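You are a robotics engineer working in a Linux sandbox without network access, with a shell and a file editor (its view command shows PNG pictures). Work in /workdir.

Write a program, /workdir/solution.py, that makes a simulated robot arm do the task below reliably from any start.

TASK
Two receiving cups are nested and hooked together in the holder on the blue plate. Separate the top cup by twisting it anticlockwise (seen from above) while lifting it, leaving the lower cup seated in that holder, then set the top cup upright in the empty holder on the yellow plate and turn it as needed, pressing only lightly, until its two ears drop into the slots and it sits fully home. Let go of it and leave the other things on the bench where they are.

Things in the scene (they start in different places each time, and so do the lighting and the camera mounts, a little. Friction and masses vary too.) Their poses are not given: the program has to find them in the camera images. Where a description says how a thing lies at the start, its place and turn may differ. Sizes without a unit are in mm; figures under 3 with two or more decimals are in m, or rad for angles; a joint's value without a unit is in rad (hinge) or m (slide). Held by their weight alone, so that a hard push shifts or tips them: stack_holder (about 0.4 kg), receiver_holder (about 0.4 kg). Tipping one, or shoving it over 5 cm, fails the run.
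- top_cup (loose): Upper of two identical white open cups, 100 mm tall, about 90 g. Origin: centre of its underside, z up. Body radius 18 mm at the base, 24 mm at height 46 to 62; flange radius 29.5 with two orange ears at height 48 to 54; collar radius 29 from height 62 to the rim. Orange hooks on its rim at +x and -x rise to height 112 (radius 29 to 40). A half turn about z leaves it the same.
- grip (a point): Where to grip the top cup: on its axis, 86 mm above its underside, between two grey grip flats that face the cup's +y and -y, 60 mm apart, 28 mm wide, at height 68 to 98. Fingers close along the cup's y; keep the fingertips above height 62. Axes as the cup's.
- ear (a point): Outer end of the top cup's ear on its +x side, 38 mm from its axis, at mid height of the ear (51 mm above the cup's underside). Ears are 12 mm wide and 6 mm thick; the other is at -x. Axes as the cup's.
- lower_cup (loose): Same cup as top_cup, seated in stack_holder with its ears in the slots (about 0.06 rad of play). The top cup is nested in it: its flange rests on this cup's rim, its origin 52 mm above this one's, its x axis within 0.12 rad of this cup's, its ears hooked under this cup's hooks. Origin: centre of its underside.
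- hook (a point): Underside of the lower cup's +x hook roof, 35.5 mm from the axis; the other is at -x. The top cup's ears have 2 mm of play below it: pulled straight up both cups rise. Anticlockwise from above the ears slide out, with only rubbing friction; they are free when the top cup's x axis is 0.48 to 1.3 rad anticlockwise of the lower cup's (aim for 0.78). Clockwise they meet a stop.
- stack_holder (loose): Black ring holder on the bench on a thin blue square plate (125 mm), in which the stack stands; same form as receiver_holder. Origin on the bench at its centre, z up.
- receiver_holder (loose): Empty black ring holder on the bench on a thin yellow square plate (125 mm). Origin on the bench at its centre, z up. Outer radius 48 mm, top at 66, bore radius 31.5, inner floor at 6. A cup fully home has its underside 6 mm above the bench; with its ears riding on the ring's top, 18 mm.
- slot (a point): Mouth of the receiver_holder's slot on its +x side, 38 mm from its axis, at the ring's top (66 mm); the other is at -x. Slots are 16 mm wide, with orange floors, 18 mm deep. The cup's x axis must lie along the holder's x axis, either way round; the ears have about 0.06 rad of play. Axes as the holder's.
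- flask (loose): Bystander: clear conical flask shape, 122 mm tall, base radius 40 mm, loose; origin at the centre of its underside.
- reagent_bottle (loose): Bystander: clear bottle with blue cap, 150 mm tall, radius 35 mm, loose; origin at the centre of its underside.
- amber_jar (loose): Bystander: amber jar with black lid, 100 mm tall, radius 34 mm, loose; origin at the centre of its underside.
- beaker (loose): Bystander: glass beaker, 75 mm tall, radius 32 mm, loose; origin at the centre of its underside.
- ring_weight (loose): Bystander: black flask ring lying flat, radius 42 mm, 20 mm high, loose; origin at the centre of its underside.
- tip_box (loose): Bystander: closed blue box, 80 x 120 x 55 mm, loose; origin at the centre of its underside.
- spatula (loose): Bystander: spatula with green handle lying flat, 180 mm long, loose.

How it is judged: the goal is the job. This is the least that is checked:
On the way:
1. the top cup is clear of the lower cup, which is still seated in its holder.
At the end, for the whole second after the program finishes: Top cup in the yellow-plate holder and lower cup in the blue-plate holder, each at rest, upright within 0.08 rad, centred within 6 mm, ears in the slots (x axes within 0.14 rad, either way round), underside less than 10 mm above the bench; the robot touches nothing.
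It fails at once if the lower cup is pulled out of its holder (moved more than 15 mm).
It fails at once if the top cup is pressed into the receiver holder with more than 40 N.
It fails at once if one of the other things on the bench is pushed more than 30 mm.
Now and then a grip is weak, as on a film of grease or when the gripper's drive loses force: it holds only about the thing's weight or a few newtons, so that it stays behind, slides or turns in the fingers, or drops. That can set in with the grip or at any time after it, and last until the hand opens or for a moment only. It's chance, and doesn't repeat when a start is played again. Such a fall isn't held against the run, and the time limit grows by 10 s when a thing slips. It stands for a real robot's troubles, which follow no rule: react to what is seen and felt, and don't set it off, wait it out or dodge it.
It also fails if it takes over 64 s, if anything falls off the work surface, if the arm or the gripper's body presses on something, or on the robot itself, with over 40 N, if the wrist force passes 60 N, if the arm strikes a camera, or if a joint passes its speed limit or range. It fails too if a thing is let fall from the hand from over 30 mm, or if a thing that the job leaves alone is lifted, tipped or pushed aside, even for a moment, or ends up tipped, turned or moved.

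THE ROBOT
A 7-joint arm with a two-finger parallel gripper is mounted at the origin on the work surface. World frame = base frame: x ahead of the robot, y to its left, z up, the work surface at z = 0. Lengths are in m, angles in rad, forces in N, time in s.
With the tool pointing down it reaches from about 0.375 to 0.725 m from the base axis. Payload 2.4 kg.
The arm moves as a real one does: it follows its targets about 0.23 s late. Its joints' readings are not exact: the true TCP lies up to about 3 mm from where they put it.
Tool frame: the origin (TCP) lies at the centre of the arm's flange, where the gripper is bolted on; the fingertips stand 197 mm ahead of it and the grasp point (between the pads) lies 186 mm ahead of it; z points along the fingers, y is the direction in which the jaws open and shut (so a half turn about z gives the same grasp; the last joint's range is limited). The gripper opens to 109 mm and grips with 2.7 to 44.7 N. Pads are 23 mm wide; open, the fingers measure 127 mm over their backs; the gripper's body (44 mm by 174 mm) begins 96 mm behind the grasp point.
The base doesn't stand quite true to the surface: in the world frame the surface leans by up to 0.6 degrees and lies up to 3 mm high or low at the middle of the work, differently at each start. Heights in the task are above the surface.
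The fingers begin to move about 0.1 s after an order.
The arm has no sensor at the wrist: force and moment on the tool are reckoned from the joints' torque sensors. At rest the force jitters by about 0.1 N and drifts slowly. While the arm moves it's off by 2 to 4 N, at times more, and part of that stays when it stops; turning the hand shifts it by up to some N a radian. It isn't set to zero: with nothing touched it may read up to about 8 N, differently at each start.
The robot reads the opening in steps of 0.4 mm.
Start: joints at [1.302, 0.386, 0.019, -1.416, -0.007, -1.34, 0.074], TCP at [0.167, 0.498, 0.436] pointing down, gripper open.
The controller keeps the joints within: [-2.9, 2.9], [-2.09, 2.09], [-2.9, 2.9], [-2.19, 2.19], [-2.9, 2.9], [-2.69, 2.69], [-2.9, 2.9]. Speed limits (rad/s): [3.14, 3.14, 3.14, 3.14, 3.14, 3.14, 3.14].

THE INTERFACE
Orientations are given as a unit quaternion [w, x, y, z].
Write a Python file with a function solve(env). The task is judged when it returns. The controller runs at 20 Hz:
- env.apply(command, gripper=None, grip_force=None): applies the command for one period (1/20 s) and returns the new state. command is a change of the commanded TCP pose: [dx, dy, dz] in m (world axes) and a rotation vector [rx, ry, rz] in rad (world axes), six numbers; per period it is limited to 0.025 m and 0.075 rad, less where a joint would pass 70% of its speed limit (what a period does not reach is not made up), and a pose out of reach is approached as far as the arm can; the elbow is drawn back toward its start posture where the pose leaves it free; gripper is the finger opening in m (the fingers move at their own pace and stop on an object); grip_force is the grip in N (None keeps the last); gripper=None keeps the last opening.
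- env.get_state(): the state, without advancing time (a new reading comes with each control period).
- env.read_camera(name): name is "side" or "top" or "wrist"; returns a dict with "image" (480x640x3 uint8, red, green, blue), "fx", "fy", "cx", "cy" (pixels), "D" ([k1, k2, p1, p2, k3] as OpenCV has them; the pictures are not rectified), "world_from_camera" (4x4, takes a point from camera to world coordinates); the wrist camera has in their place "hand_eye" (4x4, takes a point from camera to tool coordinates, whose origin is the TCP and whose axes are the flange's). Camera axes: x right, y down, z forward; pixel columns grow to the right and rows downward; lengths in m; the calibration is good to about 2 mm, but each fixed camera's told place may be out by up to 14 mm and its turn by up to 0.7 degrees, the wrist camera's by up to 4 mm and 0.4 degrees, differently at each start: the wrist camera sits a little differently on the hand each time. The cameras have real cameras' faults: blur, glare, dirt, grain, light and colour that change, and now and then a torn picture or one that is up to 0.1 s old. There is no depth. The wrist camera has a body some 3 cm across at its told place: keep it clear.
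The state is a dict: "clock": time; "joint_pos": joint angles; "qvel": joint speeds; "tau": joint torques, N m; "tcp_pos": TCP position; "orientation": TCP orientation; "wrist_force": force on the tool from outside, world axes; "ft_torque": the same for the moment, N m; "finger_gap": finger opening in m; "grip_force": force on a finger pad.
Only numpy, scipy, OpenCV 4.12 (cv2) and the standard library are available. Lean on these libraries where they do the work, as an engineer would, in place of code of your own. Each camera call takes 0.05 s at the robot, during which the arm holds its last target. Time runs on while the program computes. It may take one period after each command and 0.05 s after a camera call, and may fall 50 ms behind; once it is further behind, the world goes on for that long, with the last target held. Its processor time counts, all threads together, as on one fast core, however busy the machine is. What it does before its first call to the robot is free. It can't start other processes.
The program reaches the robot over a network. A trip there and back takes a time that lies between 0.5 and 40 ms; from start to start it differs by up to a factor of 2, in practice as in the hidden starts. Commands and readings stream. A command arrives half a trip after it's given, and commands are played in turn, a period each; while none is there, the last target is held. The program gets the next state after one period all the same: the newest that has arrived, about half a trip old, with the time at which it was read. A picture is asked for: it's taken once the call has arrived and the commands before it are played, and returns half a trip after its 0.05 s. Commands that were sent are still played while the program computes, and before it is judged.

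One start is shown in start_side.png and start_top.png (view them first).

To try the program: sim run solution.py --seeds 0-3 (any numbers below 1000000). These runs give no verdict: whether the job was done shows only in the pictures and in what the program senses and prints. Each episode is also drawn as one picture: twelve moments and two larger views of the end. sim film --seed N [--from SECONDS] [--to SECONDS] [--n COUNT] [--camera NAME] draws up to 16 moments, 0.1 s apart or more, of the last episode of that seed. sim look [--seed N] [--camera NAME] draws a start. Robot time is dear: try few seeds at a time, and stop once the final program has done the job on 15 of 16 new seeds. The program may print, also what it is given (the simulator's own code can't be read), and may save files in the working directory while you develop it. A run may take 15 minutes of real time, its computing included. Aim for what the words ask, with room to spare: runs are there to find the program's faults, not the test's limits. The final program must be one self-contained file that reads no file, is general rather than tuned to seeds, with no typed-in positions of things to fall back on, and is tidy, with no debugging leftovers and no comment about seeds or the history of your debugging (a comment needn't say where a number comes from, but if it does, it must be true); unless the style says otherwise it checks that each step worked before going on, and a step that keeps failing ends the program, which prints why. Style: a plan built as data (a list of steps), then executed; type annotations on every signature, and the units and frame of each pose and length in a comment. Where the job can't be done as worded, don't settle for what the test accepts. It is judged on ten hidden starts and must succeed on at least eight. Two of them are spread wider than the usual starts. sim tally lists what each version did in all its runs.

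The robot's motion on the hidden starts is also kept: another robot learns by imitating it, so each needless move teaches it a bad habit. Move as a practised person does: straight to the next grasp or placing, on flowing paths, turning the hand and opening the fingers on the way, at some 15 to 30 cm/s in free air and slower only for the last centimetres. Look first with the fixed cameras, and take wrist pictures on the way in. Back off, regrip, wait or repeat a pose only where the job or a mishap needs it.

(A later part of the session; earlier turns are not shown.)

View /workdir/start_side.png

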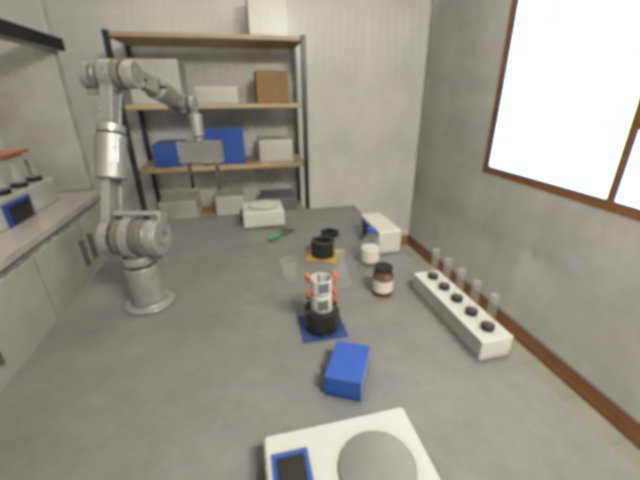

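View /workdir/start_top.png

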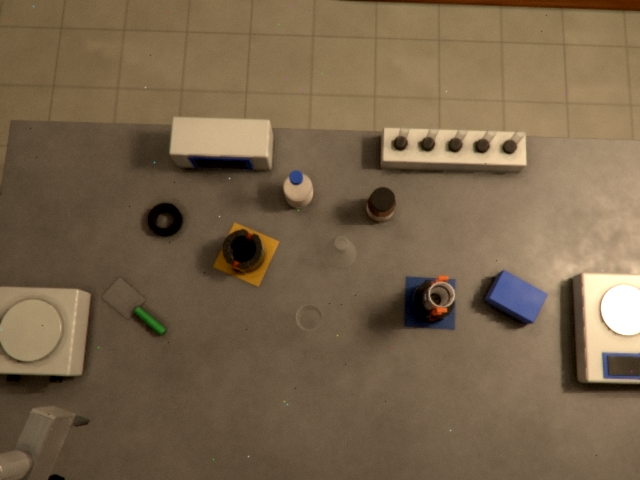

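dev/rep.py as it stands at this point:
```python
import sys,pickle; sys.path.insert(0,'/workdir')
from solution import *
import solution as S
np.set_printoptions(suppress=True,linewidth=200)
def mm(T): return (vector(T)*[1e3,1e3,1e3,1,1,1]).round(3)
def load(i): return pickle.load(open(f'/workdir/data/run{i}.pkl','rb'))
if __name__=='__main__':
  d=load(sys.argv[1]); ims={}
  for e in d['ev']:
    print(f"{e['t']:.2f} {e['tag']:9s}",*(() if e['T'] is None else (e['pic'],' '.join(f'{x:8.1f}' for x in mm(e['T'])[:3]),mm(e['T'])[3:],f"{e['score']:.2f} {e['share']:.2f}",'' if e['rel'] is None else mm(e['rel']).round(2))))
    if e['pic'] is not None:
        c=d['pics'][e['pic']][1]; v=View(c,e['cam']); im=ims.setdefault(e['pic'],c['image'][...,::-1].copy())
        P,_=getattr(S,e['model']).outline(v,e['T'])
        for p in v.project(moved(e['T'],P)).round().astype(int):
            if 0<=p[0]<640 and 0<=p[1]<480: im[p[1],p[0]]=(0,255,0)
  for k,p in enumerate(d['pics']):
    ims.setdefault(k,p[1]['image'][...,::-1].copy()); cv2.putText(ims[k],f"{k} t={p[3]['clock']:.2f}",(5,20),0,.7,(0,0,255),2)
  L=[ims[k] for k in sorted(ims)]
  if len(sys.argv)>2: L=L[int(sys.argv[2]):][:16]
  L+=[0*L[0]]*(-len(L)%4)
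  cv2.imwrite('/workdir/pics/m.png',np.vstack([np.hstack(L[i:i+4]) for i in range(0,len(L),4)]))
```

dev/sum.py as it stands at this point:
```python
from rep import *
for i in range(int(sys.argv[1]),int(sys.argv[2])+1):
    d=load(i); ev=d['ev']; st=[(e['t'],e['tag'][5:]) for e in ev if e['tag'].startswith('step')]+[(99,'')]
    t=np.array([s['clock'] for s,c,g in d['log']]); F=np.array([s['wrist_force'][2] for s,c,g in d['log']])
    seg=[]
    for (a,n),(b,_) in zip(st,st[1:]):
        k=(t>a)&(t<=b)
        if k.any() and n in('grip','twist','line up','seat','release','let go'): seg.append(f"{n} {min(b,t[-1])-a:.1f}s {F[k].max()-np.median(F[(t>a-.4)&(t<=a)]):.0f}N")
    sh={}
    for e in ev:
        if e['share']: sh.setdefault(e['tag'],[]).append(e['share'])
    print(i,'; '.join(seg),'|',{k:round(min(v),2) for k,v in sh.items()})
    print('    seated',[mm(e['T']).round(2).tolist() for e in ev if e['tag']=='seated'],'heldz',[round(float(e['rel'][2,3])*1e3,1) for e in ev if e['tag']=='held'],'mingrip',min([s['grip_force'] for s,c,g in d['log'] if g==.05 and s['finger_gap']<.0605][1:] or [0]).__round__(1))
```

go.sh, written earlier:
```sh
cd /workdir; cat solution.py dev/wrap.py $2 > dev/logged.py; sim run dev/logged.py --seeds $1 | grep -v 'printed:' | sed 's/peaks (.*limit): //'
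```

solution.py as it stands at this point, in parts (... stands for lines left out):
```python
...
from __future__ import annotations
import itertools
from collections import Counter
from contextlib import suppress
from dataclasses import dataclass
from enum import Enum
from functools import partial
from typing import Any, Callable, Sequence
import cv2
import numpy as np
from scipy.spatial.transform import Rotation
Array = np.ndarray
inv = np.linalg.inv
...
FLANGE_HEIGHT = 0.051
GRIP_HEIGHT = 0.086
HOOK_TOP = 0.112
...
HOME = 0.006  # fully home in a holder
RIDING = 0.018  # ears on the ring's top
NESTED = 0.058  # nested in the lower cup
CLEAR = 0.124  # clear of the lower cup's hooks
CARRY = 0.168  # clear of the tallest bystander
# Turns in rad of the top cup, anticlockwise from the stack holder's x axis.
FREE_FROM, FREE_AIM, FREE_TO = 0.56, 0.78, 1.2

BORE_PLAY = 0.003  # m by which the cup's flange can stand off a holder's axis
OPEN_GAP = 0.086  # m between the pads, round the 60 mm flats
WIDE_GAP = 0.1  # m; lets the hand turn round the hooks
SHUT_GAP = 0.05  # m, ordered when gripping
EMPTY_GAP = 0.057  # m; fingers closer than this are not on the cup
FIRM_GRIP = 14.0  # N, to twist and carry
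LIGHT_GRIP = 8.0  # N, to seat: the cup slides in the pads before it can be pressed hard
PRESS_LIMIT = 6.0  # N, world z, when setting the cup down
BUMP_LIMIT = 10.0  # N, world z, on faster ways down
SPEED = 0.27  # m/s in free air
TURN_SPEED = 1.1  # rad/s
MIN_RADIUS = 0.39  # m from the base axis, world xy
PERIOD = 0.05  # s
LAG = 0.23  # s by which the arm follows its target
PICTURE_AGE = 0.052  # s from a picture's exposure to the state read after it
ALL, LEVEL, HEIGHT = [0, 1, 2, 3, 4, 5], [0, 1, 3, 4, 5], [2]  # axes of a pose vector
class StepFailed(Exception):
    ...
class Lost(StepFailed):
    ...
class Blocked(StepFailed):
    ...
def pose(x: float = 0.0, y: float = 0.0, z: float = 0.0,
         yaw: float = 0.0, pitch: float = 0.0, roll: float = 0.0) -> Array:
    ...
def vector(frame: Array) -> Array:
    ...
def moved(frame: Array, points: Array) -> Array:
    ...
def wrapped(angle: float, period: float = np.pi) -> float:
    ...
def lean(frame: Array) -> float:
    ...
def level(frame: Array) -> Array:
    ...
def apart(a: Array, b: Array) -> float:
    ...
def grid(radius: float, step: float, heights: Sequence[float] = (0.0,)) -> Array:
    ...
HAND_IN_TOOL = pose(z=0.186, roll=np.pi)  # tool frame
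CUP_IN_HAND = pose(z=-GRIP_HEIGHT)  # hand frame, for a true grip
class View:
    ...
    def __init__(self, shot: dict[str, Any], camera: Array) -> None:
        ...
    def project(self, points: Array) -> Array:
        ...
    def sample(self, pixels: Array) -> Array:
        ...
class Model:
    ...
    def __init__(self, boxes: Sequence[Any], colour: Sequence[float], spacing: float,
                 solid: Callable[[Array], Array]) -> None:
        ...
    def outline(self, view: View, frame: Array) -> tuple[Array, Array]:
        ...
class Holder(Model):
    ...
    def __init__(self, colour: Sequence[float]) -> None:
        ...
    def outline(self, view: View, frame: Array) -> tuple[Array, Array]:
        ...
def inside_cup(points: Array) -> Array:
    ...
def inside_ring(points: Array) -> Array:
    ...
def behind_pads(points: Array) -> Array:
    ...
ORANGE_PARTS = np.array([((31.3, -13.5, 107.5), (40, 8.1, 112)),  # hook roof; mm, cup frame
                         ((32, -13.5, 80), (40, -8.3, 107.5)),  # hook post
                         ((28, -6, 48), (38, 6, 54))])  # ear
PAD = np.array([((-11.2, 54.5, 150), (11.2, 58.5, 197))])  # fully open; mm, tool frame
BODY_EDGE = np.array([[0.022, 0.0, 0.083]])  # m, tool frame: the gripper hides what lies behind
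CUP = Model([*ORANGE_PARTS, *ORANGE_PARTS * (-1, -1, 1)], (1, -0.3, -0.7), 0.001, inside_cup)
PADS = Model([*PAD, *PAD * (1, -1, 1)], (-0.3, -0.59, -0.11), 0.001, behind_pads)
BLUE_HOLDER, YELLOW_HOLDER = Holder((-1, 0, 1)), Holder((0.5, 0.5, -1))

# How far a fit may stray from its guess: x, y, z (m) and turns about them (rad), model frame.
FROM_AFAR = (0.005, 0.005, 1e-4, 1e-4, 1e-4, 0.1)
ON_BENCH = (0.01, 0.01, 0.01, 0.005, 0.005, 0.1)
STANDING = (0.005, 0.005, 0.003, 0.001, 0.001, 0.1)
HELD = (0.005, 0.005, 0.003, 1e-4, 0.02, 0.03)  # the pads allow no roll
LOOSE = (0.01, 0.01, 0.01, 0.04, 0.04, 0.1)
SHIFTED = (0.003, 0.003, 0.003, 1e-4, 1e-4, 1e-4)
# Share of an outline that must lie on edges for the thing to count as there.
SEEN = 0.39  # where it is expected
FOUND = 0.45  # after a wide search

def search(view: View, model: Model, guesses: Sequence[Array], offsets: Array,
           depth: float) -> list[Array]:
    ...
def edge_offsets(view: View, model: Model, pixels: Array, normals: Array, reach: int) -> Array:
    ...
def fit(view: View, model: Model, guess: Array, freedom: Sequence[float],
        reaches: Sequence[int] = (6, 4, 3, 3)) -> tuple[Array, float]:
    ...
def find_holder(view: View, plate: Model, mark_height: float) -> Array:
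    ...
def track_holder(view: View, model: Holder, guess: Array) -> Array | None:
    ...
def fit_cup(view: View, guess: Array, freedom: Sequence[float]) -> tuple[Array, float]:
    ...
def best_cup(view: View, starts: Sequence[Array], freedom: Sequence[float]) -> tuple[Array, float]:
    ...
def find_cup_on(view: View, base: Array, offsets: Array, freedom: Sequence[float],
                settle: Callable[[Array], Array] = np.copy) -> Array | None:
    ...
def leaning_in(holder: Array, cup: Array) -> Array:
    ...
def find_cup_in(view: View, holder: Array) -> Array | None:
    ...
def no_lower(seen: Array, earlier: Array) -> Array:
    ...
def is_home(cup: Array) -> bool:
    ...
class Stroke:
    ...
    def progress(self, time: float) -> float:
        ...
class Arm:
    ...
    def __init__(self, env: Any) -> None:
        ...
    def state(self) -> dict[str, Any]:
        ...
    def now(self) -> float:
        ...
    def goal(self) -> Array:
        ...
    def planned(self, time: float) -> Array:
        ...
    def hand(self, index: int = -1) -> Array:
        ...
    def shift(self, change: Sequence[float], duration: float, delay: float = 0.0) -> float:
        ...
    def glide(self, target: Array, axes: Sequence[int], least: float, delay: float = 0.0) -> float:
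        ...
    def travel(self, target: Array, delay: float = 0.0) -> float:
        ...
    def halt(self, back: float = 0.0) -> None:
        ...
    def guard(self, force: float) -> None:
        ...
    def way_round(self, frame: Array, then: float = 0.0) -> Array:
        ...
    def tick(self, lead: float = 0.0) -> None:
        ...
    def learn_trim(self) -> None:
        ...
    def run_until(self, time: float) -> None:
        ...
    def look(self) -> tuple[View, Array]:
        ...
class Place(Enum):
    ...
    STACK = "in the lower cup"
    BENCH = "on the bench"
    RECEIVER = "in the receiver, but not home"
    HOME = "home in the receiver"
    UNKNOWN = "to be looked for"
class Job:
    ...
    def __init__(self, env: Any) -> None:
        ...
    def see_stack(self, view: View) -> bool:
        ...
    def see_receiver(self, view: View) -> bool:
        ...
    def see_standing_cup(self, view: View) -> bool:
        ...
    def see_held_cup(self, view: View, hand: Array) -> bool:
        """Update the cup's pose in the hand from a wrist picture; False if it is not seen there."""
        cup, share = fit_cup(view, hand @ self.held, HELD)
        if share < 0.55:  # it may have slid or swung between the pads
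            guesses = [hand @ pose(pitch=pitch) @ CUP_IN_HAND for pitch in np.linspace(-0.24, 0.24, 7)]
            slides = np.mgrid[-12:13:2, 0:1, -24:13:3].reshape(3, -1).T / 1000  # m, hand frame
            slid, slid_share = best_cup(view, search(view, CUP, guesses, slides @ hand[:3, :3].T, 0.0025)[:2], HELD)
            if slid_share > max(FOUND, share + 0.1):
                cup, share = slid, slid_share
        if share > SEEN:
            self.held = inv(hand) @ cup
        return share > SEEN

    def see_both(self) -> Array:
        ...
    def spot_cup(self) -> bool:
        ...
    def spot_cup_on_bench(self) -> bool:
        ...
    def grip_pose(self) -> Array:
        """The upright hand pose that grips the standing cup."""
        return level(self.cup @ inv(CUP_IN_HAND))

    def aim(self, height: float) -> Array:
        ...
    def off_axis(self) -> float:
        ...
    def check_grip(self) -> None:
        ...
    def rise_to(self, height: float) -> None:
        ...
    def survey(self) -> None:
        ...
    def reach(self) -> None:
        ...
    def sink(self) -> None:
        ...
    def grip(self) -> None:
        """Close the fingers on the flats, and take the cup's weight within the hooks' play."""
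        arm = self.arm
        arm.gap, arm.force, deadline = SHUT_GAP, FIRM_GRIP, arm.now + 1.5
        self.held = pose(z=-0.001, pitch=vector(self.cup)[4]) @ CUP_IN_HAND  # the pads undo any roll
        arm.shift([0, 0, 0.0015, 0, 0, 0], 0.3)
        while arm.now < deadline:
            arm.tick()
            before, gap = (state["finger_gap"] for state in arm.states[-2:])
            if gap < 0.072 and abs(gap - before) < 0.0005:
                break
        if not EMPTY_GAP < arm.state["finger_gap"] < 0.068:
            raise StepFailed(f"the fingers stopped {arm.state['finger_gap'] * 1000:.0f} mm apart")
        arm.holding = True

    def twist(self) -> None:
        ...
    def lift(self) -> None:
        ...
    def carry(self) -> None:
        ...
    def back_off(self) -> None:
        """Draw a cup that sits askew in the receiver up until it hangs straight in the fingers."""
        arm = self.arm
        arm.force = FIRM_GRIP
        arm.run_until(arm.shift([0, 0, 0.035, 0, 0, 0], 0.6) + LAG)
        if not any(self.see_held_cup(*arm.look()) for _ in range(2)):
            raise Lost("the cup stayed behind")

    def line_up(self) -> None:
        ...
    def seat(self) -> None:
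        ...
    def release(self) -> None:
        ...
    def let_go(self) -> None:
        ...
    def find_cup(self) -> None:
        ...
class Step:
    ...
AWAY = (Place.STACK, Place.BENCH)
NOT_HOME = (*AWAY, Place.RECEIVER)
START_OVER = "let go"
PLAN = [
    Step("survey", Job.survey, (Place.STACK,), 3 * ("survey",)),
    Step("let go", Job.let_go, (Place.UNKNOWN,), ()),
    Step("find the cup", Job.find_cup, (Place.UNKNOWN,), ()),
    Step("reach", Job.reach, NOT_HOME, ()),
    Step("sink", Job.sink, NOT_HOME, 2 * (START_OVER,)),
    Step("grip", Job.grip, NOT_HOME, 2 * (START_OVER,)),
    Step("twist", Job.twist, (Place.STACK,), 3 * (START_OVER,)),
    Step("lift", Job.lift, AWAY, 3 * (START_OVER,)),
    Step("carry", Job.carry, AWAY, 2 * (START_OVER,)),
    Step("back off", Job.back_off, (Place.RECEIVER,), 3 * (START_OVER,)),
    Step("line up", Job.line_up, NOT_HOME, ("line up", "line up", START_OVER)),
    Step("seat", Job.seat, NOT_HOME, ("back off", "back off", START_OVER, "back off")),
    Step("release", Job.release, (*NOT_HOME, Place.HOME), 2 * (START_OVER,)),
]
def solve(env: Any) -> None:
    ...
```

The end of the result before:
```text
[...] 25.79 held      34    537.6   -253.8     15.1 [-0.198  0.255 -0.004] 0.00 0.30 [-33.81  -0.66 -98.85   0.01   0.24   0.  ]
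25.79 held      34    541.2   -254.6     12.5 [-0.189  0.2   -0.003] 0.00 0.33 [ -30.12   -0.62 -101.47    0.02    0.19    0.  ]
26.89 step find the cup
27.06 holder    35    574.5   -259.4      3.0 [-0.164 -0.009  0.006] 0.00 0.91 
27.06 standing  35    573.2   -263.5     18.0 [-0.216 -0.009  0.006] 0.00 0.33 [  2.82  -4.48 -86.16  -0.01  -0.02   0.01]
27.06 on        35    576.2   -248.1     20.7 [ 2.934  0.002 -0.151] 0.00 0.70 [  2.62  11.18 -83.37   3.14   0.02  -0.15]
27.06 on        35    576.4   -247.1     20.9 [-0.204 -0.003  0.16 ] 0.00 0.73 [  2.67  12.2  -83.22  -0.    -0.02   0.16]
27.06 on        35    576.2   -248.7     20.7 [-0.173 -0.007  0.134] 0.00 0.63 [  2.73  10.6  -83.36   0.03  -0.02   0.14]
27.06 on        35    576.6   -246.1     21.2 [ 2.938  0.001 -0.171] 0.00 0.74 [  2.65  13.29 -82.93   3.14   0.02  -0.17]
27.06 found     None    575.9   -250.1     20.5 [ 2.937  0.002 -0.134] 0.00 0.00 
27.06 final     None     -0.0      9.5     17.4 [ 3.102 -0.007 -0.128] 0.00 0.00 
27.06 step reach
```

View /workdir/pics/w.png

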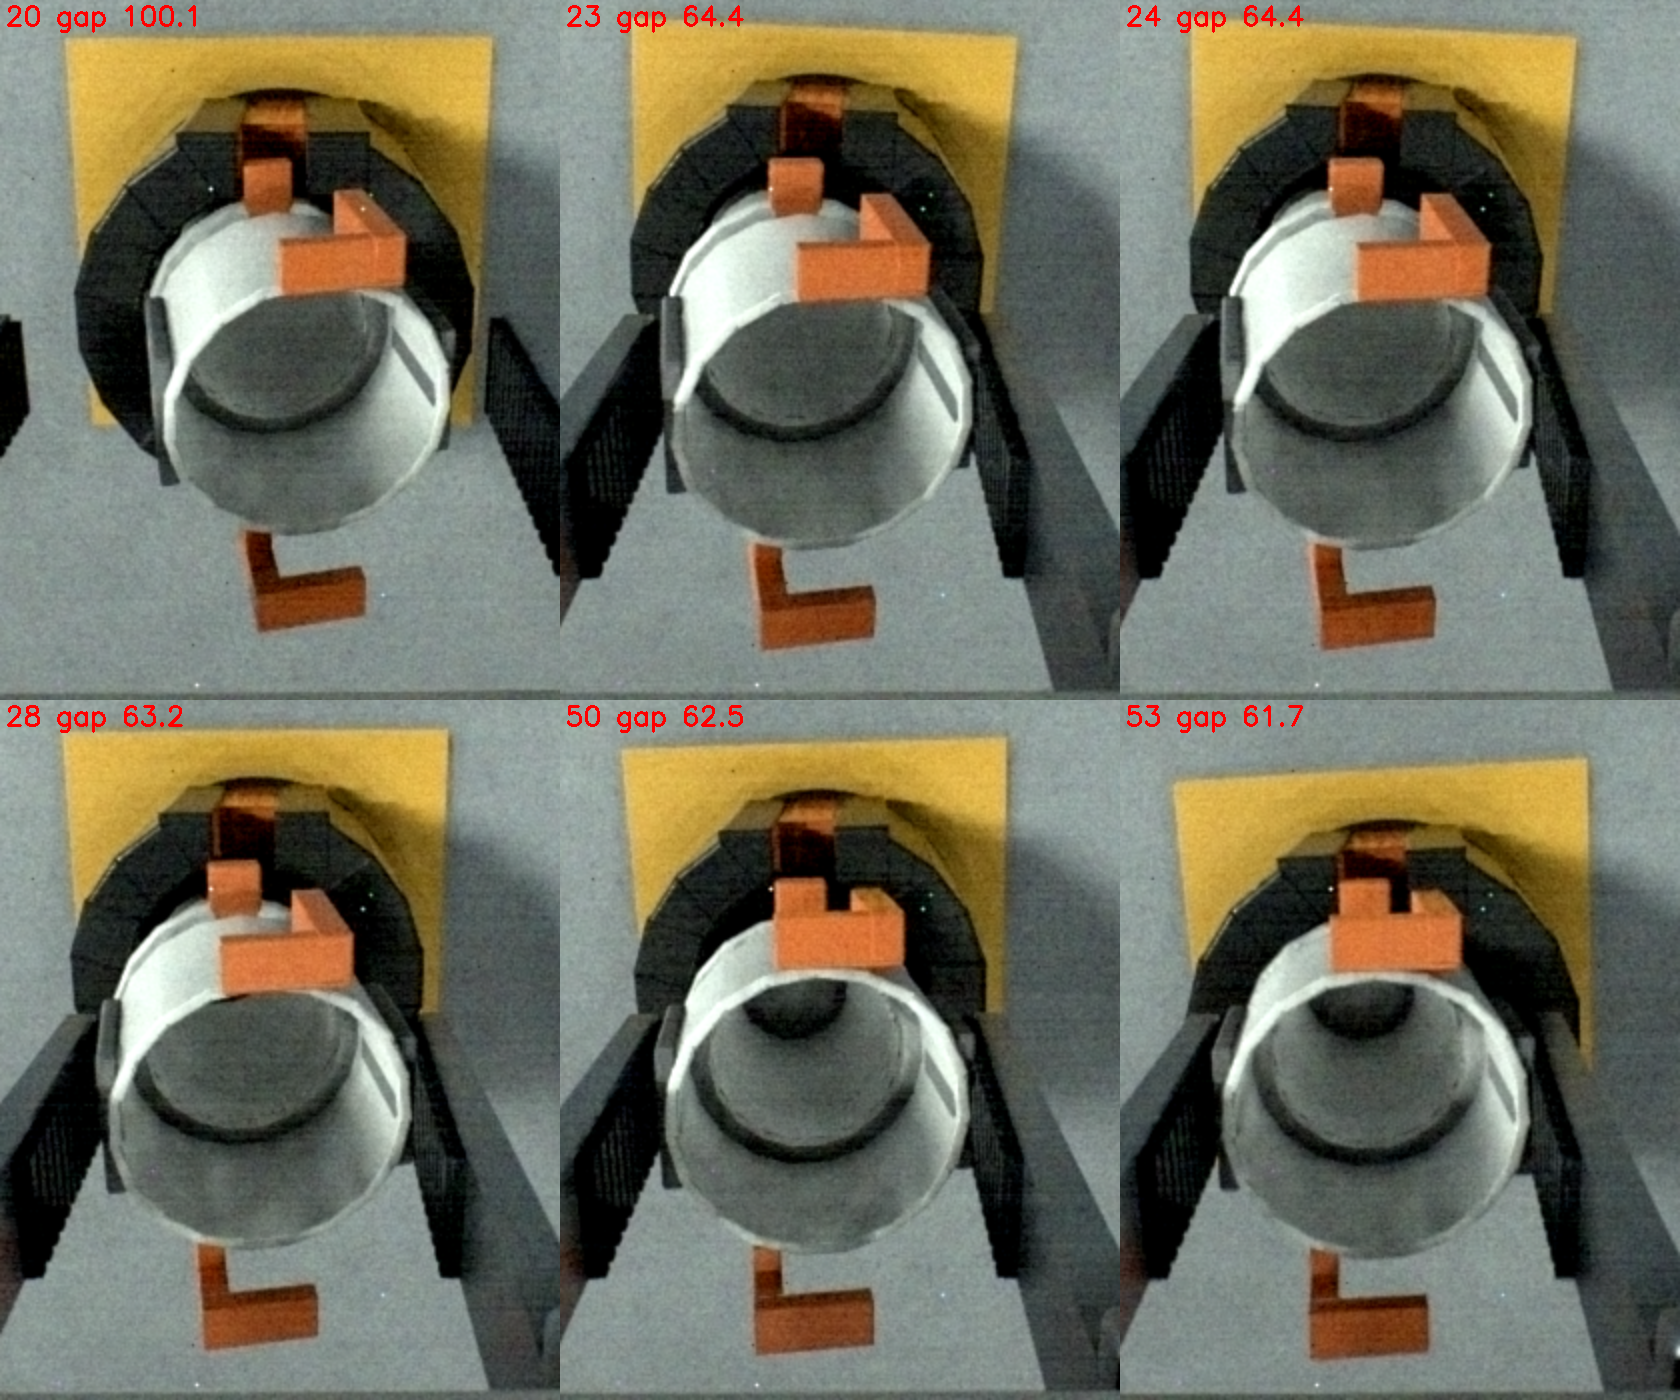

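```bash
cd /workdir && python3 - <<'E'
s=open('solution.py').read()
def rep(a,b,n=1):
    global s
    assert s.count(a)==n,(a,s.count(a)); s=s.replace(a,b)
rep("HELD = (0.005, 0.005, 0.003, 1e-4, 0.02, 0.03)  # the pads allow no roll","HELD = (0.005, 0.005, 0.003, 1e-4, 0.02, 0.03)  # pads that lie flat allow no roll")
rep('''EMPTY_GAP = 0.057''','''FLAT_GAP = 0.0607  # m; pads closer than this lie flat on the flats
EMPTY_GAP = 0.057''')
rep('''        cup, share = fit_cup(view, hand @ self.held, HELD)
''','''        freedom = HELD if self.arm.state["finger_gap"] < FLAT_GAP else LOOSE
        guess = hand @ pose(*vector(self.held)[:5]) if freedom is HELD else hand @ self.held
        cup, share = fit_cup(view, guess, freedom)
''')
rep('''            slid, slid_share = best_cup(view, search(view, CUP, guesses, slides @ hand[:3, :3].T, 0.0025)[:2], HELD)
''','''            starts = search(view, CUP, guesses, slides @ hand[:3, :3].T, 0.0025)
            slid, slid_share = best_cup(view, starts[:2], freedom)
''')
rep('''        """The upright hand pose that grips the standing cup."""
        return level(self.cup @ inv(CUP_IN_HAND))
''','''        """The hand pose that grips the standing cup: upright, unless the cup clearly leans."""
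        hand = self.cup @ inv(CUP_IN_HAND)
        return hand if lean(hand) > 0.04 else level(hand)
''')
rep("pose(z=-0.001, pitch=vector(self.cup)[4]) @ CUP_IN_HAND  # the pads undo any roll","pose(z=-0.001) @ CUP_IN_HAND")
rep('''"""Draw a cup that sits askew in the receiver up until it hangs straight in the fingers."""''','''"""Draw a cup that is not home in the receiver up until its flange is well clear of the ring."""''')
rep('''arm.state["finger_gap"] < 0.068:''','''arm.state["finger_gap"] < 0.065:''')
open('solution.py','w').write(s)
E
python3 - <<'E'
import sys; sys.path.insert(0,'dev')
from rep import *
for r in list(range(18,28))+[34,38,39]:
    d=load(r); t0=[e['t'] for e in d['ev'] if e['tag']=='step lift'][0]
    print(r,sorted({round(s['finger_gap']*1e3,1) for s,c,g in d['log'] if t0-.8<s['clock']<t0+.4}),end='; ')
E
bash dev/go.sh 29 dev/inj.py; python3 dev/sum.py 41 41; python3 dev/rep.py 41 18| cut -c1-150 | tail -32
```

```text
18 [60.1]; 19 [60.1]; 20 [60.1]; 21 [60.1]; 22 [60.1]; 23 [60.1]; 24 [60.1]; 25 [59.8, 60.9, 62.1, 62.5]; 26 [60.1]; 27 [60.1]; 34 [60.1]; 38 [60.1]; 39 [60.1]; seed 29: ran (24.01 s, 0.26 s of it while the program computed)
  {'wrist_N': 16.48, 'joint_speed': 0.34}
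    'seat' failed: the ears did not drop into the slots. Going on from 'back off'.
    'seat' failed: the ears did not drop into the slots. Going on from 'back off'.
    'seat' failed: the ears did not drop into the slots. Going on from 'let go'.
    The top cup sits home in the receiver.
    run 41 t 22.7 final [-1.435, 1.671, 5.217, 0.004, -0.0, 0.0]
seed 29 drawn, picture: /workdir/pics/film_56_29.png
1 run
41 grip 0.4s 2N; twist 1.0s 0N; line up 1.1s 3N; seat 0.8s 18N; line up 1.0s 3N; seat 0.8s 19N; line up 1.0s 4N; seat 0.8s 18N; let go 1.2s 3N; grip 0.5s -0N; line up 1.0s 3N; seat 1.0s 3N; release 1.0s 0N | {'top': 0.67, 'pads': 0.92, 'holder': 0.73, 'standing': 0.3, 'held': 0.64, 'on': 0.24}
    seated [[1.63, 3.19, 17.11, 0.0, -0.01, -0.01], [-0.2, 3.13, 17.27, 0.0, -0.0, -0.01], [0.7, 4.17, 16.8, 0.0, -0.0, -0.01], [-1.31, 0.55, 5.81, 0.01, -0.01, -0.0]] heldz [-84.5, -85.6, -84.7, -83.9, -84.4, -84.3, -84.3, -84.1, -84.2, -84.3, -84.4, -84.1, -84.6, -83.5, -85.0, -85.0, -84.6, -86.0] mingrip 7.5
15.81 step let go
15.97 held      18    575.5   -256.7     20.6 [-0.162 -0.011 -0.005] 0.00 0.76 [  1.3   -0.25 -83.48   0.    -0.01   0.  ]
16.97 step find the cup
17.12 holder    19    574.3   -260.5      3.1 [-0.166 -0.008  0.006] 0.00 0.86 
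17.12 standing  19    566.4   -264.8      4.2 [-0.124 -0.009  0.005] 0.00 0.30 [ -5.9   -9.14 -98.76   0.04  -0.01   0.01]
17.12 on        19    579.8   -250.4     12.2 [-0.165 -0.081  0.19 ] 0.00 0.68 [  4.96   7.22 -90.7    0.    -0.08   0.19]
17.12 on        19    578.7   -253.4     11.2 [ 2.976  0.078 -0.161] 0.00 0.69 [  4.34   4.14 -91.73  -3.14   0.08  -0.16]
17.12 on        19    569.7   -259.0     17.6 [0.09  0.088 0.026] 0.00 0.24 [ -3.56  -2.95 -85.4    0.26   0.09   0.03]
17.12 on        19    580.0   -249.6     12.7 [ 2.911  0.067 -0.223] 0.00 0.45 [  4.99   8.04 -90.22   3.08   0.06  -0.23]
17.12 found     None    578.7   -253.4     11.2 [ 2.976  0.078 -0.161] 0.00 0.00 
17.12 final     None      3.2      7.8      8.1 [-3.14   0.069 -0.156] 0.00 0.00 
17.12 step reach
17.12 step sink
17.35 standing  20    579.0   -253.4     11.5 [-0.162 -0.078  0.161] 0.00 0.71 [  4.58   4.02 -91.4    0.    -0.08   0.16]
18.02 standing  21    579.6   -252.9     12.5 [-0.159 -0.079  0.161] 0.00 0.64 [  4.96   5.78 -87.2    0.01  -0.02   0.03]
18.17 step grip
18.67 step back off
19.68 held      22    580.2   -254.5     47.4 [-0.159 -0.083  0.157] 0.00 0.64 [  0.84  -0.92 -85.01  -0.    -0.     0.  ]
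19.68 step line up
19.85 held      23    580.4   -254.4     48.0 [-0.16  -0.085  0.158] 0.00 0.68 [  1.    -0.9  -84.99  -0.    -0.     0.  ]
19.90 holder    23    574.9   -260.7      2.5 [-0.164 -0.013  0.005] 0.00 0.87 
20.67 held      24    577.8   -259.2     38.5 [-0.161 -0.018  0.005] 0.00 0.65 [  1.42  -0.88 -84.61  -0.    -0.01   0.  ]
20.72 holder    24    574.9   -260.5      3.2 [-0.165 -0.007  0.002] 0.00 0.81 
20.72 step seat
21.68 held      25    573.4   -259.5      9.3 [-0.16  -0.011 -0.004] 0.00 0.76 [  0.07  -0.01 -85.96   0.    -0.01  -0.  ]
21.73 holder    25    574.6   -260.3      3.5 [-0.166  0.001 -0.001] 0.00 0.78 
21.73 seated    None     -1.3      0.6      5.8 [ 0.006 -0.013 -0.003] 0.00 0.00 
21.73 step release
22.70 holder    26    574.7   -260.1      3.6 [-0.163 -0.008  0.004] 0.00 0.93 
22.70 standing  26    573.5   -258.3      8.8 [-0.159 -0.008  0.004] 0.00 0.82 [  -1.34    0.99 -136.01    0.     -0.      0.01]
22.70 final     None     -1.4      1.7      5.2 [ 0.004 -0.     0.   ] 0.00 0.00 
22.70 final     None     -1.4      1.7      5.2 [ 0.004 -0.     0.   ] 0.00 0.00
```

```bash
cd /workdir && python3 - <<'E'
s=open('solution.py').read()
a='''        guess = hand @ pose(*vector(self.held)[:5]) if freedom is HELD else hand @ self.held
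        cup, share = fit_cup(view, guess, freedom)
'''
assert a in s
s=s.replace(a,'''        cup, share = fit_cup(view, hand @ self.held, freedom)
''')
open('solution.py','w').write(s)
import ast,re
t=ast.parse(s)
for n in ast.walk(t):
    if isinstance(n,ast.FunctionDef):
        if n.returns is None or any(a.annotation is None and a.arg!='self' for a in n.args.args): print('annot',n.name)
        if len(re.findall(r'\b'+n.name+r'\b',s))<2: print('unused',n.name)
        if not ast.get_docstring(n): print('nodoc',n.name)
for n in t.body:
    if isinstance(n,ast.Assign):
        for x in ast.walk(n.targets[0]):
            if isinstance(x,ast.Name) and len(re.findall(r'\b'+x.id+r'\b',s))<2: print('unused',x.id)
print([ (i+1,len(l)) for i,l in enumerate(s.splitlines()) if len(l)>110])
E
sed -n 20,56p solution.py; sed -n 215,262p solution.py; sed -n 326,392p solution.py
```

```bash
cd /workdir && sed -n '/^class Job/,$p' solution.py
```

```text
nodoc __init__
nodoc __init__
nodoc __init__
nodoc outline
nodoc __init__
nodoc state
nodoc now
nodoc __init__
[(269, 111), (328, 112), (370, 113), (634, 111)]

Array = np.ndarray
inv = np.linalg.inv
cv2.setNumThreads(1)

# Heights in m above the cup's underside, in the cup's frame.
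FLANGE_HEIGHT = 0.051
GRIP_HEIGHT = 0.086
HOOK_TOP = 0.112
# Heights in m of the cup's underside above the bench.
HOME = 0.006  # fully home in a holder
RIDING = 0.018  # ears on the ring's top
NESTED = 0.058  # nested in the lower cup
CLEAR = 0.124  # clear of the lower cup's hooks
CARRY = 0.168  # clear of the tallest bystander
# Turns in rad of the top cup, anticlockwise from the stack holder's x axis.
FREE_FROM, FREE_AIM, FREE_TO = 0.56, 0.78, 1.2

BORE_PLAY = 0.003  # m by which the cup's flange can stand off a holder's axis
OPEN_GAP = 0.086  # m between the pads, round the 60 mm flats
WIDE_GAP = 0.1  # m; lets the hand turn round the hooks
SHUT_GAP = 0.05  # m, ordered when gripping
FLAT_GAP = 0.0607  # m; pads closer than this lie flat on the flats
EMPTY_GAP = 0.057  # m; fingers closer than this are not on the cup
FIRM_GRIP = 14.0  # N, to twist and carry
LIGHT_GRIP = 8.0  # N, to seat: the cup slides in the pads before it can be pressed hard
PRESS_LIMIT = 6.0  # N, world z, when setting the cup down
BUMP_LIMIT = 10.0  # N, world z, on faster ways down
SPEED = 0.27  # m/s in free air
TURN_SPEED = 1.1  # rad/s
MIN_RADIUS = 0.39  # m from the base axis, world xy
PERIOD = 0.05  # s
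LAG = 0.23  # s by which the arm follows its target
PICTURE_AGE = 0.052  # s from a picture's exposure to the state read after it

ALL, LEVEL, HEIGHT = [0, 1, 2, 3, 4, 5], [0, 1, 3, 4, 5], [2]  # axes of a pose vector

    """Which points (m, tool frame) are not on the inner faces of the fully open pads."""
    return (abs(points[..., 1]) > 0.0575) | ((points[..., 2] < 0.152) & (abs(points[..., 1]) > 0.0544))


ORANGE_PARTS = np.array([((31.3, -13.5, 107.5), (40, 8.1, 112)),  # hook roof; mm, cup frame
                         ((32, -13.5, 80), (40, -8.3, 107.5)),  # hook post
                         ((28, -6, 48), (38, 6, 54))])  # ear
PAD = np.array([((-11.2, 54.5, 150), (11.2, 58.5, 197))])  # fully open; mm, tool frame
BODY_EDGE = np.array([[0.022, 0.0, 0.083]])  # m, tool frame: the gripper hides what lies behind
CUP = Model([*ORANGE_PARTS, *ORANGE_PARTS * (-1, -1, 1)], (1, -0.3, -0.7), 0.001, inside_cup)
PADS = Model([*PAD, *PAD * (1, -1, 1)], (-0.3, -0.59, -0.11), 0.001, behind_pads)
BLUE_HOLDER, YELLOW_HOLDER = Holder((-1, 0, 1)), Holder((0.5, 0.5, -1))

# How far a fit may stray from its guess: x, y, z (m) and turns about them (rad), model frame.
FROM_AFAR = (0.005, 0.005, 1e-4, 1e-4, 1e-4, 0.1)
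ON_BENCH = (0.01, 0.01, 0.01, 0.005, 0.005, 0.1)
STANDING = (0.005, 0.005, 0.003, 0.001, 0.001, 0.1)
HELD = (0.005, 0.005, 0.003, 1e-4, 0.02, 0.03)  # pads that lie flat allow no roll
LOOSE = (0.01, 0.01, 0.01, 0.04, 0.04, 0.1)
SHIFTED = (0.003, 0.003, 0.003, 1e-4, 1e-4, 1e-4)
# Share of an outline that must lie on edges for the thing to count as there.
SEEN = 0.39  # where it is expected
FOUND = 0.45  # after a wide search


def search(view: View, model: Model, guesses: Sequence[Array], offsets: Array,
           depth: float) -> list[Array]:
    """The guesses, each shifted by the offset (m, world) with most contrast over its outline.

    The best comes first. The contrast is taken from `depth` (m) inside to as far outside.
    """
    found = []
    for guess in guesses:
        points, outward = model.outline(view, guess)
        some = slice(None, None, max(1, len(points) // 40))
        pairs = points[some] + np.array([-depth, depth])[:, None, None] * outward[some]
        probes = moved(guess, pairs.reshape(-1, 3)) + offsets[:, None]
        inner, outer = np.split(view.sample(view.project(probes)) @ model.colour, 2, axis=1)
        scores = np.tanh((inner - outer) / 0.4).mean(1)
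        found.append((scores.max(), pose(*offsets[scores.argmax()]) @ guess))
    return [frame for _, frame in sorted(found, key=lambda pair: -pair[0])]


def edge_offsets(view: View, model: Model, pixels: Array, normals: Array, reach: int) -> Array:
    """Distance (px) along each normal to the model's edge, NaN where none lies within reach (px).

    Colour picks the edge; brightness, which is much sharper in the pictures, places it.
    """
    if score < 0.06 or share < 0.3:
        raise StepFailed("a holder's plate is not to be seen")
    marks = np.array(list(itertools.product((-0.039, -0.035, 0.035, 0.039), (-0.004, 0, 0.004), [mark_height])))
    ways = np.array([holder, holder @ pose(yaw=np.pi / 2)])
    rgb = view.sample(view.project(moved(ways, marks)))
    return ways[((rgb[..., 0] - rgb[..., 1]) / (rgb.mean(2) + 0.15)).mean(1).argmax()]


def track_holder(view: View, model: Holder, guess: Array) -> Array | None:
    """The holder's pose in a wrist picture, if it is seen near the guess."""
    start = search(view, model, [level(guess)], grid(0.04, 0.004), 0.004)[0]
    holder, share = fit(view, model, start, ON_BENCH)
    return holder if share > SEEN else None


def fit_cup(view: View, guess: Array, freedom: Sequence[float]) -> tuple[Array, float]:
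    """The best of three fits from different distances, which the hooks fix only weakly."""
    ray = (guess @ (0, 0, HOOK_TOP, 1))[:3] - view.eye
    starts = [pose(*ray * along / np.linalg.norm(ray)) @ guess for along in (0.0, -0.004, 0.004)]
    return max((fit(view, CUP, start, freedom, (4, 3, 3)) for start in starts), key=lambda found: found[1])


def best_cup(view: View, starts: Sequence[Array], freedom: Sequence[float]) -> tuple[Array, float]:
    """The best of the fits from the first few starts."""
    return max((fit_cup(view, start, freedom) for start in starts[:4]), key=lambda found: found[1])


def find_cup_on(view: View, base: Array, offsets: Array, freedom: Sequence[float],
                settle: Callable[[Array], Array] = np.copy) -> Array | None:
    """The pose of a cup that stands at one of the offsets (m, world) from `base`, at any turn.

    `settle` turns a pose into the nearest that the place allows.
    """
    guesses = [base @ pose(yaw=yaw) for yaw in np.arange(0, np.pi, 0.13)]
    cup, share = best_cup(view, [*map(settle, search(view, CUP, guesses, offsets, 0.0025))], freedom)
    return settle(cup) if share > FOUND and cup[2, 3] > base[2, 3] + offsets[:, 2].min() - 0.012 else None


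def leaning_in(holder: Array, cup: Array) -> Array:
    """The cup's pose, turned about its hooks (which are seen best) until its flange is in the bore."""
    top, flange = moved(cup, np.array([(0, 0, HOOK_TOP), (0, 0, FLANGE_HEIGHT)]))
    aside = moved(inv(holder), flange[None])[0] * (1, 1, 0)  # m, holder frame
    excess = holder[:3, :3] @ aside * max(0.0, 1 - BORE_PLAY / (np.linalg.norm(aside) + 1e-9))
    turn = np.eye(4)
    turn[:3, :3] = Rotation.from_rotvec(np.cross(holder[:3, 2], excess) / (HOOK_TOP - FLANGE_HEIGHT)).as_matrix()
    return pose(*top) @ turn @ pose(*-top) @ cup


def find_cup_in(view: View, holder: Array) -> Array | None:
    """The pose of a cup in the holder: home if that fits the picture well, else riding or leaning."""
    guesses = [holder @ pose(z=HOME, yaw=yaw) for yaw in (-0.05, 0.0, 0.05)]
    cup, share = fit_cup(view, search(view, CUP, guesses, grid(0.004, 0.002), 0.0025)[0], STANDING)
    if share > 0.5 and is_home(inv(holder) @ leaning_in(holder, cup)):
        return cup
    return find_cup_on(view, holder, grid(0.021, 0.003, (HOME, RIDING)), LOOSE, partial(leaning_in, holder))


def no_lower(seen: Array, earlier: Array) -> Array:
    """A pose seen from nearer, lifted to the earlier one: glare and late pictures show things too low."""
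    return pose(z=max(0.0, earlier[2, 3] - 0.001 - seen[2, 3])) @ seen


def is_home(cup: Array) -> bool:
    """Whether a cup with that pose in a holder's frame is upright with its ears in the slots."""
    return cup[2, 3] < (HOME + RIDING) / 2 and lean(cup) < 0.065 and abs(wrapped(vector(cup)[3])) < 0.12
```

```text
class Job:
    """The steps of the job, and what is known of the scene."""

    def __init__(self, env: Any) -> None:
        self.env, self.arm = env, Arm(env)
        self.stack = self.receiver = self.cup = np.eye(4)  # poses; set by the survey
        self.receiver_seen = False  # by the wrist camera
        self.held = CUP_IN_HAND  # the cup's pose in the hand frame
        self.place = Place.STACK

    # ---- seeing

    def see_stack(self, view: View) -> bool:
        """Update the stack holder's pose from a wrist picture; False if it is not seen."""
        stack = track_holder(view, BLUE_HOLDER, self.stack)
        if stack is None:
            return False
        if not self.receiver_seen:  # the top camera errs much alike at both holders
            self.receiver = pose(*(stack - self.stack)[:3, 3]) @ self.receiver
        if self.place is Place.STACK:
            self.cup = stack @ inv(self.stack) @ self.cup
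        self.stack = stack
        return True

    def see_receiver(self, view: View) -> bool:
        """Update the receiver's pose from a wrist picture; False if it is not seen."""
        receiver = track_holder(view, YELLOW_HOLDER, self.receiver)
        if receiver is None:
            return False
        self.receiver = no_lower(receiver, self.receiver) if self.receiver_seen else receiver
        self.receiver_seen = True
        return True

    def see_standing_cup(self, view: View) -> bool:
        """Update the standing cup's pose from a wrist picture; False if it is not seen."""
        radius = 0.006 if self.place is Place.STACK and self.see_stack(view) else 0.024
        guesses = [self.cup @ pose(yaw=yaw) for yaw in np.linspace(-0.16, 0.16, 5)]
        cup, share = fit_cup(view, search(view, CUP, guesses, grid(radius, 0.002), 0.0025)[0], STANDING)
        if share > SEEN:
            self.cup = cup
        return share > SEEN

    def see_held_cup(self, view: View, hand: Array) -> bool:
        """Update the cup's pose in the hand from a wrist picture; False if it is not seen there."""
        freedom = HELD if self.arm.state["finger_gap"] < FLAT_GAP else LOOSE
        cup, share = fit_cup(view, hand @ self.held, freedom)
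        if share < 0.55:  # it may have slid or swung between the pads
            guesses = [hand @ pose(pitch=pitch) @ CUP_IN_HAND for pitch in np.linspace(-0.24, 0.24, 7)]
            slides = np.mgrid[-12:13:2, 0:1, -24:13:3].reshape(3, -1).T / 1000  # m, hand frame
            starts = search(view, CUP, guesses, slides @ hand[:3, :3].T, 0.0025)
            slid, slid_share = best_cup(view, starts[:2], freedom)
            if slid_share > max(FOUND, share + 0.1):
                cup, share = slid, slid_share
        if share > SEEN:
            self.held = inv(hand) @ cup
        return share > SEEN

    def see_both(self) -> Array:
        """Update the receiver and the held cup; returns the cup's pose in the receiver's frame."""
        held = False
        for _ in range(4):
            view, hand = self.arm.look()
            held = self.see_held_cup(view, hand)
            self.arm.tick()
            if held and self.see_receiver(view):
                return inv(self.receiver) @ hand @ self.held
        raise StepFailed("the receiver is not under the cup") if held else Lost("the cup is not in the hand")

    def spot_cup(self) -> bool:
        """Look for the cup in whichever holder is below the hand, and note where it stands."""
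        view, hand = self.arm.look()
        if apart(hand, self.receiver) < 0.1 and self.see_receiver(view):
            cup = find_cup_in(view, self.receiver)
            if cup is not None:
                self.cup, self.place = cup, Place.HOME if is_home(inv(self.receiver) @ cup) else Place.RECEIVER
                return True
        if apart(hand, self.stack) < 0.1 and self.see_stack(view):
            cup = find_cup_on(view, self.stack, grid(0.006, 0.002, (NESTED, NESTED + 0.012)), STANDING)
            if cup is not None:
                self.cup, self.place = cup, Place.STACK
                return True
        return False

    def spot_cup_on_bench(self) -> bool:
        """Look for the cup standing on the bench round the hand."""
        view, hand = self.arm.look()
        below = pose(*hand[:2, 3], (self.stack[2, 3] + self.receiver[2, 3]) / 2)
        offsets = grid(0.2, 0.005)
        for holder in (self.stack, self.receiver):
            offsets = offsets[np.linalg.norm((offsets + below[:3, 3] - holder[:3, 3])[:, :2], axis=1) > 0.06]
        cup = find_cup_on(view, below, offsets, LOOSE)
        if cup is not None:
            self.cup, self.place = cup, Place.BENCH
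        return cup is not None

    # ---- aiming

    def grip_pose(self) -> Array:
        """The hand pose that grips the standing cup: upright, unless the cup clearly leans."""
        hand = self.cup @ inv(CUP_IN_HAND)
        return hand if lean(hand) > 0.04 else level(hand)

    def aim(self, height: float) -> Array:
        """The hand pose that holds the cup's flange over the bore, underside at `height` (m).

        The hand leans only as far as the cup hangs clearly askew in it.
        """
        cup = self.receiver @ pose(z=height)
        hand = vector(cup @ inv(self.held))
        hand[4:] -= np.clip(hand[4:], -0.02, 0.02)
        hand[:3] += ((cup - pose(*hand) @ self.held) @ (0, 0, FLANGE_HEIGHT, 1))[:3]
        return pose(*hand)

    def off_axis(self) -> float:
        """How far (m) the held cup's flange now is from the receiver's axis."""
        flange = inv(self.receiver) @ self.arm.hand() @ self.held @ (0, 0, FLANGE_HEIGHT, 1)
        return float(np.hypot(*flange[:2]))

    def check_grip(self) -> None:
        """Fail the step if the fingers have lost their force."""
        if max(state["grip_force"] for state in self.arm.states[-2:]) < FIRM_GRIP / 2:
            raise StepFailed("the grip is weak")

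    def rise_to(self, height: float) -> None:
        """Raise the grasp point to `height` (m, world z), if it is lower."""
        if self.arm.goal[2] < height - 0.002:
            self.arm.run_until(self.arm.glide(pose(z=height), HEIGHT, 0.5) - 0.1)

    # ---- steps

    def survey(self) -> None:
        """Find both holders from above, and true up the wrist camera on the open fingers."""
        shot = self.env.read_camera("top")
        view = View(shot, shot["world_from_camera"])
        self.stack = find_holder(view, BLUE_HOLDER, NESTED + HOOK_TOP)
        self.receiver = find_holder(view, YELLOW_HOLDER, 0.05)
        self.cup = self.stack @ pose(z=NESTED)
        shot = self.env.read_camera("wrist")
        view = View(shot, shot["hand_eye"])  # in the tool frame
        start = search(view, PADS, [np.eye(4)], grid(0.0075, 0.0015, (-0.003, 0.0, 0.003)), 0.001)[0]
        pads, share = fit(view, PADS, start, SHIFTED)
        if share < 0.6:
            raise StepFailed("the fingers are not to be seen in the wrist picture")
        self.arm.mount = inv(pads)
        self.arm.tick()
        self.arm.gap = OPEN_GAP

    def reach(self) -> None:
        """Swing over the cup, turning the hand and starting down on the way."""
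        arm = self.arm
        self.cup = arm.way_round(self.cup, FREE_AIM if self.place is Place.STACK else 0.0)
        if apart(arm.hand(), self.grip_pose()) < 0.012:
            return
        self.rise_to(CARRY + 0.03)
        end = arm.travel(self.grip_pose())
        arm.glide(pose(z=0.052) @ self.grip_pose(), HEIGHT, 1.1, max(0.0, end - 0.3 - arm.now))
        arm.run_until(end - 0.25)
        if self.place is Place.STACK and self.see_stack(arm.look()[0]):
            arm.glide(self.grip_pose(), LEVEL, 0.4)
        arm.run_until(end + 0.25)

    def sink(self) -> None:
        """Sink the open fingers round the cup, correcting the aim from wrist pictures."""
        arm = self.arm
        arm.guard(BUMP_LIMIT)
        if not any(self.see_standing_cup(arm.look()[0]) for _ in range(4)):
            raise StepFailed("the cup is not under the hand")
        aligned = arm.glide(self.grip_pose(), LEVEL, 0.3)
        end = arm.glide(self.grip_pose(), HEIGHT, 0.8, max(0.0, aligned - 0.35 - arm.now))
        arm.run_until(end - 0.3)
        cup, stack = self.cup, self.stack
        if not any(self.see_standing_cup(arm.look()[0]) for _ in range(3)):
            raise StepFailed("the cup is not between the fingers")
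        self.cup, self.stack = no_lower(self.cup, cup), no_lower(self.stack, stack)
        arm.run_until(arm.glide(self.grip_pose(), ALL, 0.25) - 0.1)
        arm.max_push = np.inf

    def grip(self) -> None:
        """Close the fingers on the flats, and take the cup's weight within the hooks' play."""
        arm = self.arm
        arm.gap, arm.force, deadline = SHUT_GAP, FIRM_GRIP, arm.now + 1.5
        self.held = pose(z=-0.001) @ CUP_IN_HAND
        arm.shift([0, 0, 0.0015, 0, 0, 0], 0.3)
        while arm.now < deadline:
            arm.tick()
            before, gap = (state["finger_gap"] for state in arm.states[-2:])
            if gap < 0.072 and abs(gap - before) < 0.0005:
                break
        if not EMPTY_GAP < arm.state["finger_gap"] < 0.065:
            raise StepFailed(f"the fingers stopped {arm.state['finger_gap'] * 1000:.0f} mm apart")
        arm.holding = True

    def twist(self) -> None:
        """Turn the cup anticlockwise, starting to lift it, until its ears are seen to be free."""
        arm = self.arm
        turned = wrapped(arm.goal[3] - vector(self.stack)[3] - 1.2) + 1.2
        turn = 0.0 if FREE_FROM + 0.1 < turned < FREE_TO - 0.1 else FREE_AIM - turned
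        end = arm.shift([0, 0, 0.001, turn, 0, 0], 0.3 + abs(turn))
        arm.run_until(end - 0.15)
        while arm.now < end + 0.6:
            view, hand = arm.look()
            if self.see_held_cup(view, hand):
                self.see_stack(view)  # the holder may have been turned along
                if FREE_FROM < wrapped(vector(inv(self.stack) @ hand @ self.held)[3]) < FREE_TO:
                    return
        raise StepFailed("the cup did not turn with the hand")

    def lift(self) -> None:
        """Draw the cup straight up, and see that it comes along."""
        arm, before = self.arm, self.held
        self.check_grip()
        end = arm.glide(self.stack @ pose(z=CARRY) @ inv(self.held), HEIGHT, 0.95)
        arm.run_until(end - 0.55)
        if not any(self.see_held_cup(*arm.look()) for _ in range(2)):
            raise Lost("the cup stayed behind")
        if before[2, 3] - self.held[2, 3] > 0.004:
            raise StepFailed("the cup slides in the fingers")
        self.check_grip()
        clear = self.stack[2, 3] + (CLEAR if self.place is Place.STACK else CARRY - 0.02)
        while arm.now < end and (pose(*arm.planned(arm.now + PERIOD)) @ self.held)[2, 3] < clear:
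            arm.tick()

    def carry(self) -> None:
        """Carry the cup over the bystanders to the receiver, turning its ears to the slots."""
        arm = self.arm
        self.receiver = arm.way_round(self.receiver)
        end = arm.travel(level(self.aim(CARRY)))
        arm.glide(self.aim(0.1), HEIGHT, 0.9, end - 0.25 - arm.now)
        arm.run_until(end + 0.05)

    def back_off(self) -> None:
        """Draw a cup that is not home in the receiver up until its flange is well clear of the ring."""
        arm = self.arm
        arm.force = FIRM_GRIP
        arm.run_until(arm.shift([0, 0, 0.035, 0, 0, 0], 0.6) + LAG)
        if not any(self.see_held_cup(*arm.look()) for _ in range(2)):
            raise Lost("the cup stayed behind")

    def line_up(self) -> None:
        """Bring the cup's ears to just above the slots, from pictures that show both."""
        arm = self.arm
        self.receiver = arm.way_round(self.receiver)
        if self.see_both()[2, 3] < 0.075:
            self.rise_to(self.aim(RIDING + 0.008 if self.off_axis() < 0.008 else 0.08)[2, 3])
        arm.guard(BUMP_LIMIT)
        aligned = arm.glide(self.aim(RIDING), LEVEL, 0.3)
        end = arm.glide(self.aim(RIDING + 0.009), HEIGHT, 0.8, max(0.0, aligned - 0.35 - arm.now))
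        arm.run_until(end - 0.2)
        for _ in range(3):
            self.see_both()
            settled = arm.glide(self.aim(RIDING), LEVEL, 0.25) + 0.5
            while arm.now < settled and self.off_axis() > 0.0015:
                arm.tick()
            if self.off_axis() <= 0.0015:
                return
        raise StepFailed("the cup does not hold still over the bore")

    def seat(self) -> None:
        """Lower the cup the last centimetres, pressing only lightly."""
        arm = self.arm
        arm.force, self.place = LIGHT_GRIP, Place.RECEIVER
        arm.guard(PRESS_LIMIT)
        with suppress(Blocked):
            arm.run_until(arm.glide(self.aim(HOME + 0.001), HEIGHT, 0.75) + 0.05)
        arm.halt()
        if not is_home(self.see_both()):
            raise StepFailed("the ears did not drop into the slots")

    def release(self) -> None:
        """Open the fingers, draw the hand up and see that the cup sits home."""
        arm = self.arm
        arm.gap, arm.holding = max(arm.gap, OPEN_GAP), False
        rise = max(0.0, self.receiver[2, 3] + HOME + GRIP_HEIGHT + 0.06 - arm.goal[2])
        arm.run_until(arm.shift([0, 0, rise, 0, 0, 0], 0.7, 0.1))
        if not any(self.spot_cup() and self.place is Place.HOME for _ in range(3)):
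            raise StepFailed("the cup does not sit home")

    def let_go(self) -> None:
        """Open the hand: after setting the cup down if it is in it, else well clear of its rim."""
        arm = self.arm
        arm.holding = False
        if arm.gap == SHUT_GAP and arm.state["finger_gap"] > EMPTY_GAP:
            self.see_held_cup(*arm.look())
            rest = self.receiver @ pose(z=RIDING) if apart(arm.hand(), self.receiver) < 0.03 else self.cup
            drop = max(0.0, arm.goal[2] - (rest @ inv(self.held))[2, 3])
            arm.guard(PRESS_LIMIT)
            with suppress(Blocked):
                end = arm.shift([0, 0, -drop, 0, 0, 0], 0.3 + drop / 0.08) + LAG
                while arm.now < end and arm.state["finger_gap"] > EMPTY_GAP:
                    arm.tick()
            arm.halt(LAG)
        if arm.state["finger_gap"] < EMPTY_GAP:
            self.rise_to(min(arm.goal[2] + 0.04, CARRY + GRIP_HEIGHT))
        arm.gap = WIDE_GAP
        arm.run_until(arm.now + 0.45)

    def find_cup(self) -> None:
        """Find the cup: below the hand, on the bench round it, or else in either holder."""
        arm = self.arm
        if self.spot_cup() or self.spot_cup():
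            return
        self.rise_to(CARRY + GRIP_HEIGHT)
        arm.run_until(arm.now + 2 * LAG)
        if self.spot_cup() or self.spot_cup_on_bench():
            return
        for holder in sorted((self.stack, self.receiver), key=lambda holder: apart(holder, arm.hand())):
            arm.run_until(arm.travel(level(arm.way_round(holder))) + LAG)
            if self.spot_cup() or self.spot_cup_on_bench():
                return
        raise StepFailed("the cup is not to be seen standing anywhere; it may have fallen over")


# ---------------------------------------------------------------- the plan

@dataclass(frozen=True)
class Step:
    """A step of the plan."""

    name: str
    action: Callable[[Job], None]
    places: tuple[Place, ...]  # it is needed if the cup was last seen standing in one of these
    fallbacks: tuple[str, ...]  # where to go on after its first, second, ... failure


AWAY = (Place.STACK, Place.BENCH)
NOT_HOME = (*AWAY, Place.RECEIVER)
START_OVER = "let go"

PLAN = [
    Step("survey", Job.survey, (Place.STACK,), 3 * ("survey",)),
    Step("let go", Job.let_go, (Place.UNKNOWN,), ()),
    Step("find the cup", Job.find_cup, (Place.UNKNOWN,), ()),
    Step("reach", Job.reach, NOT_HOME, ()),
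    Step("sink", Job.sink, NOT_HOME, 2 * (START_OVER,)),
    Step("grip", Job.grip, NOT_HOME, 2 * (START_OVER,)),
    Step("twist", Job.twist, (Place.STACK,), 3 * (START_OVER,)),
    Step("lift", Job.lift, AWAY, 3 * (START_OVER,)),
    Step("carry", Job.carry, AWAY, 2 * (START_OVER,)),
    Step("back off", Job.back_off, (Place.RECEIVER,), 3 * (START_OVER,)),
    Step("line up", Job.line_up, NOT_HOME, ("line up", "line up", START_OVER)),
    Step("seat", Job.seat, NOT_HOME, ("back off", "back off", START_OVER, "back off")),
    Step("release", Job.release, (*NOT_HOME, Place.HOME), 2 * (START_OVER,)),
]


def solve(env: Any) -> None:
    """Run the plan; a step that has used up its fallbacks ends the program."""
    job, names, index = Job(env), [step.name for step in PLAN], 0
    failures: Counter[str] = Counter()
    while index < len(PLAN):
        step = PLAN[index]
        try:
            if job.place in step.places:
                step.action(job)
            index += 1
        except StepFailed as why:
            job.arm.halt(LAG)
            if failures[step.name] == len(step.fallbacks):
                print(f"Giving up at '{step.name}': {why}.")
                return
            fallback = START_OVER if isinstance(why, Lost) else step.fallbacks[failures[step.name]]
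            print(f"'{step.name}' failed: {why}. Going on from '{fallback}'.")
            failures[step.name] += 1
            if fallback == START_OVER:
                job.place = Place.UNKNOWN
            index = names.index(fallback)
    print("The top cup sits home in the receiver.")
```

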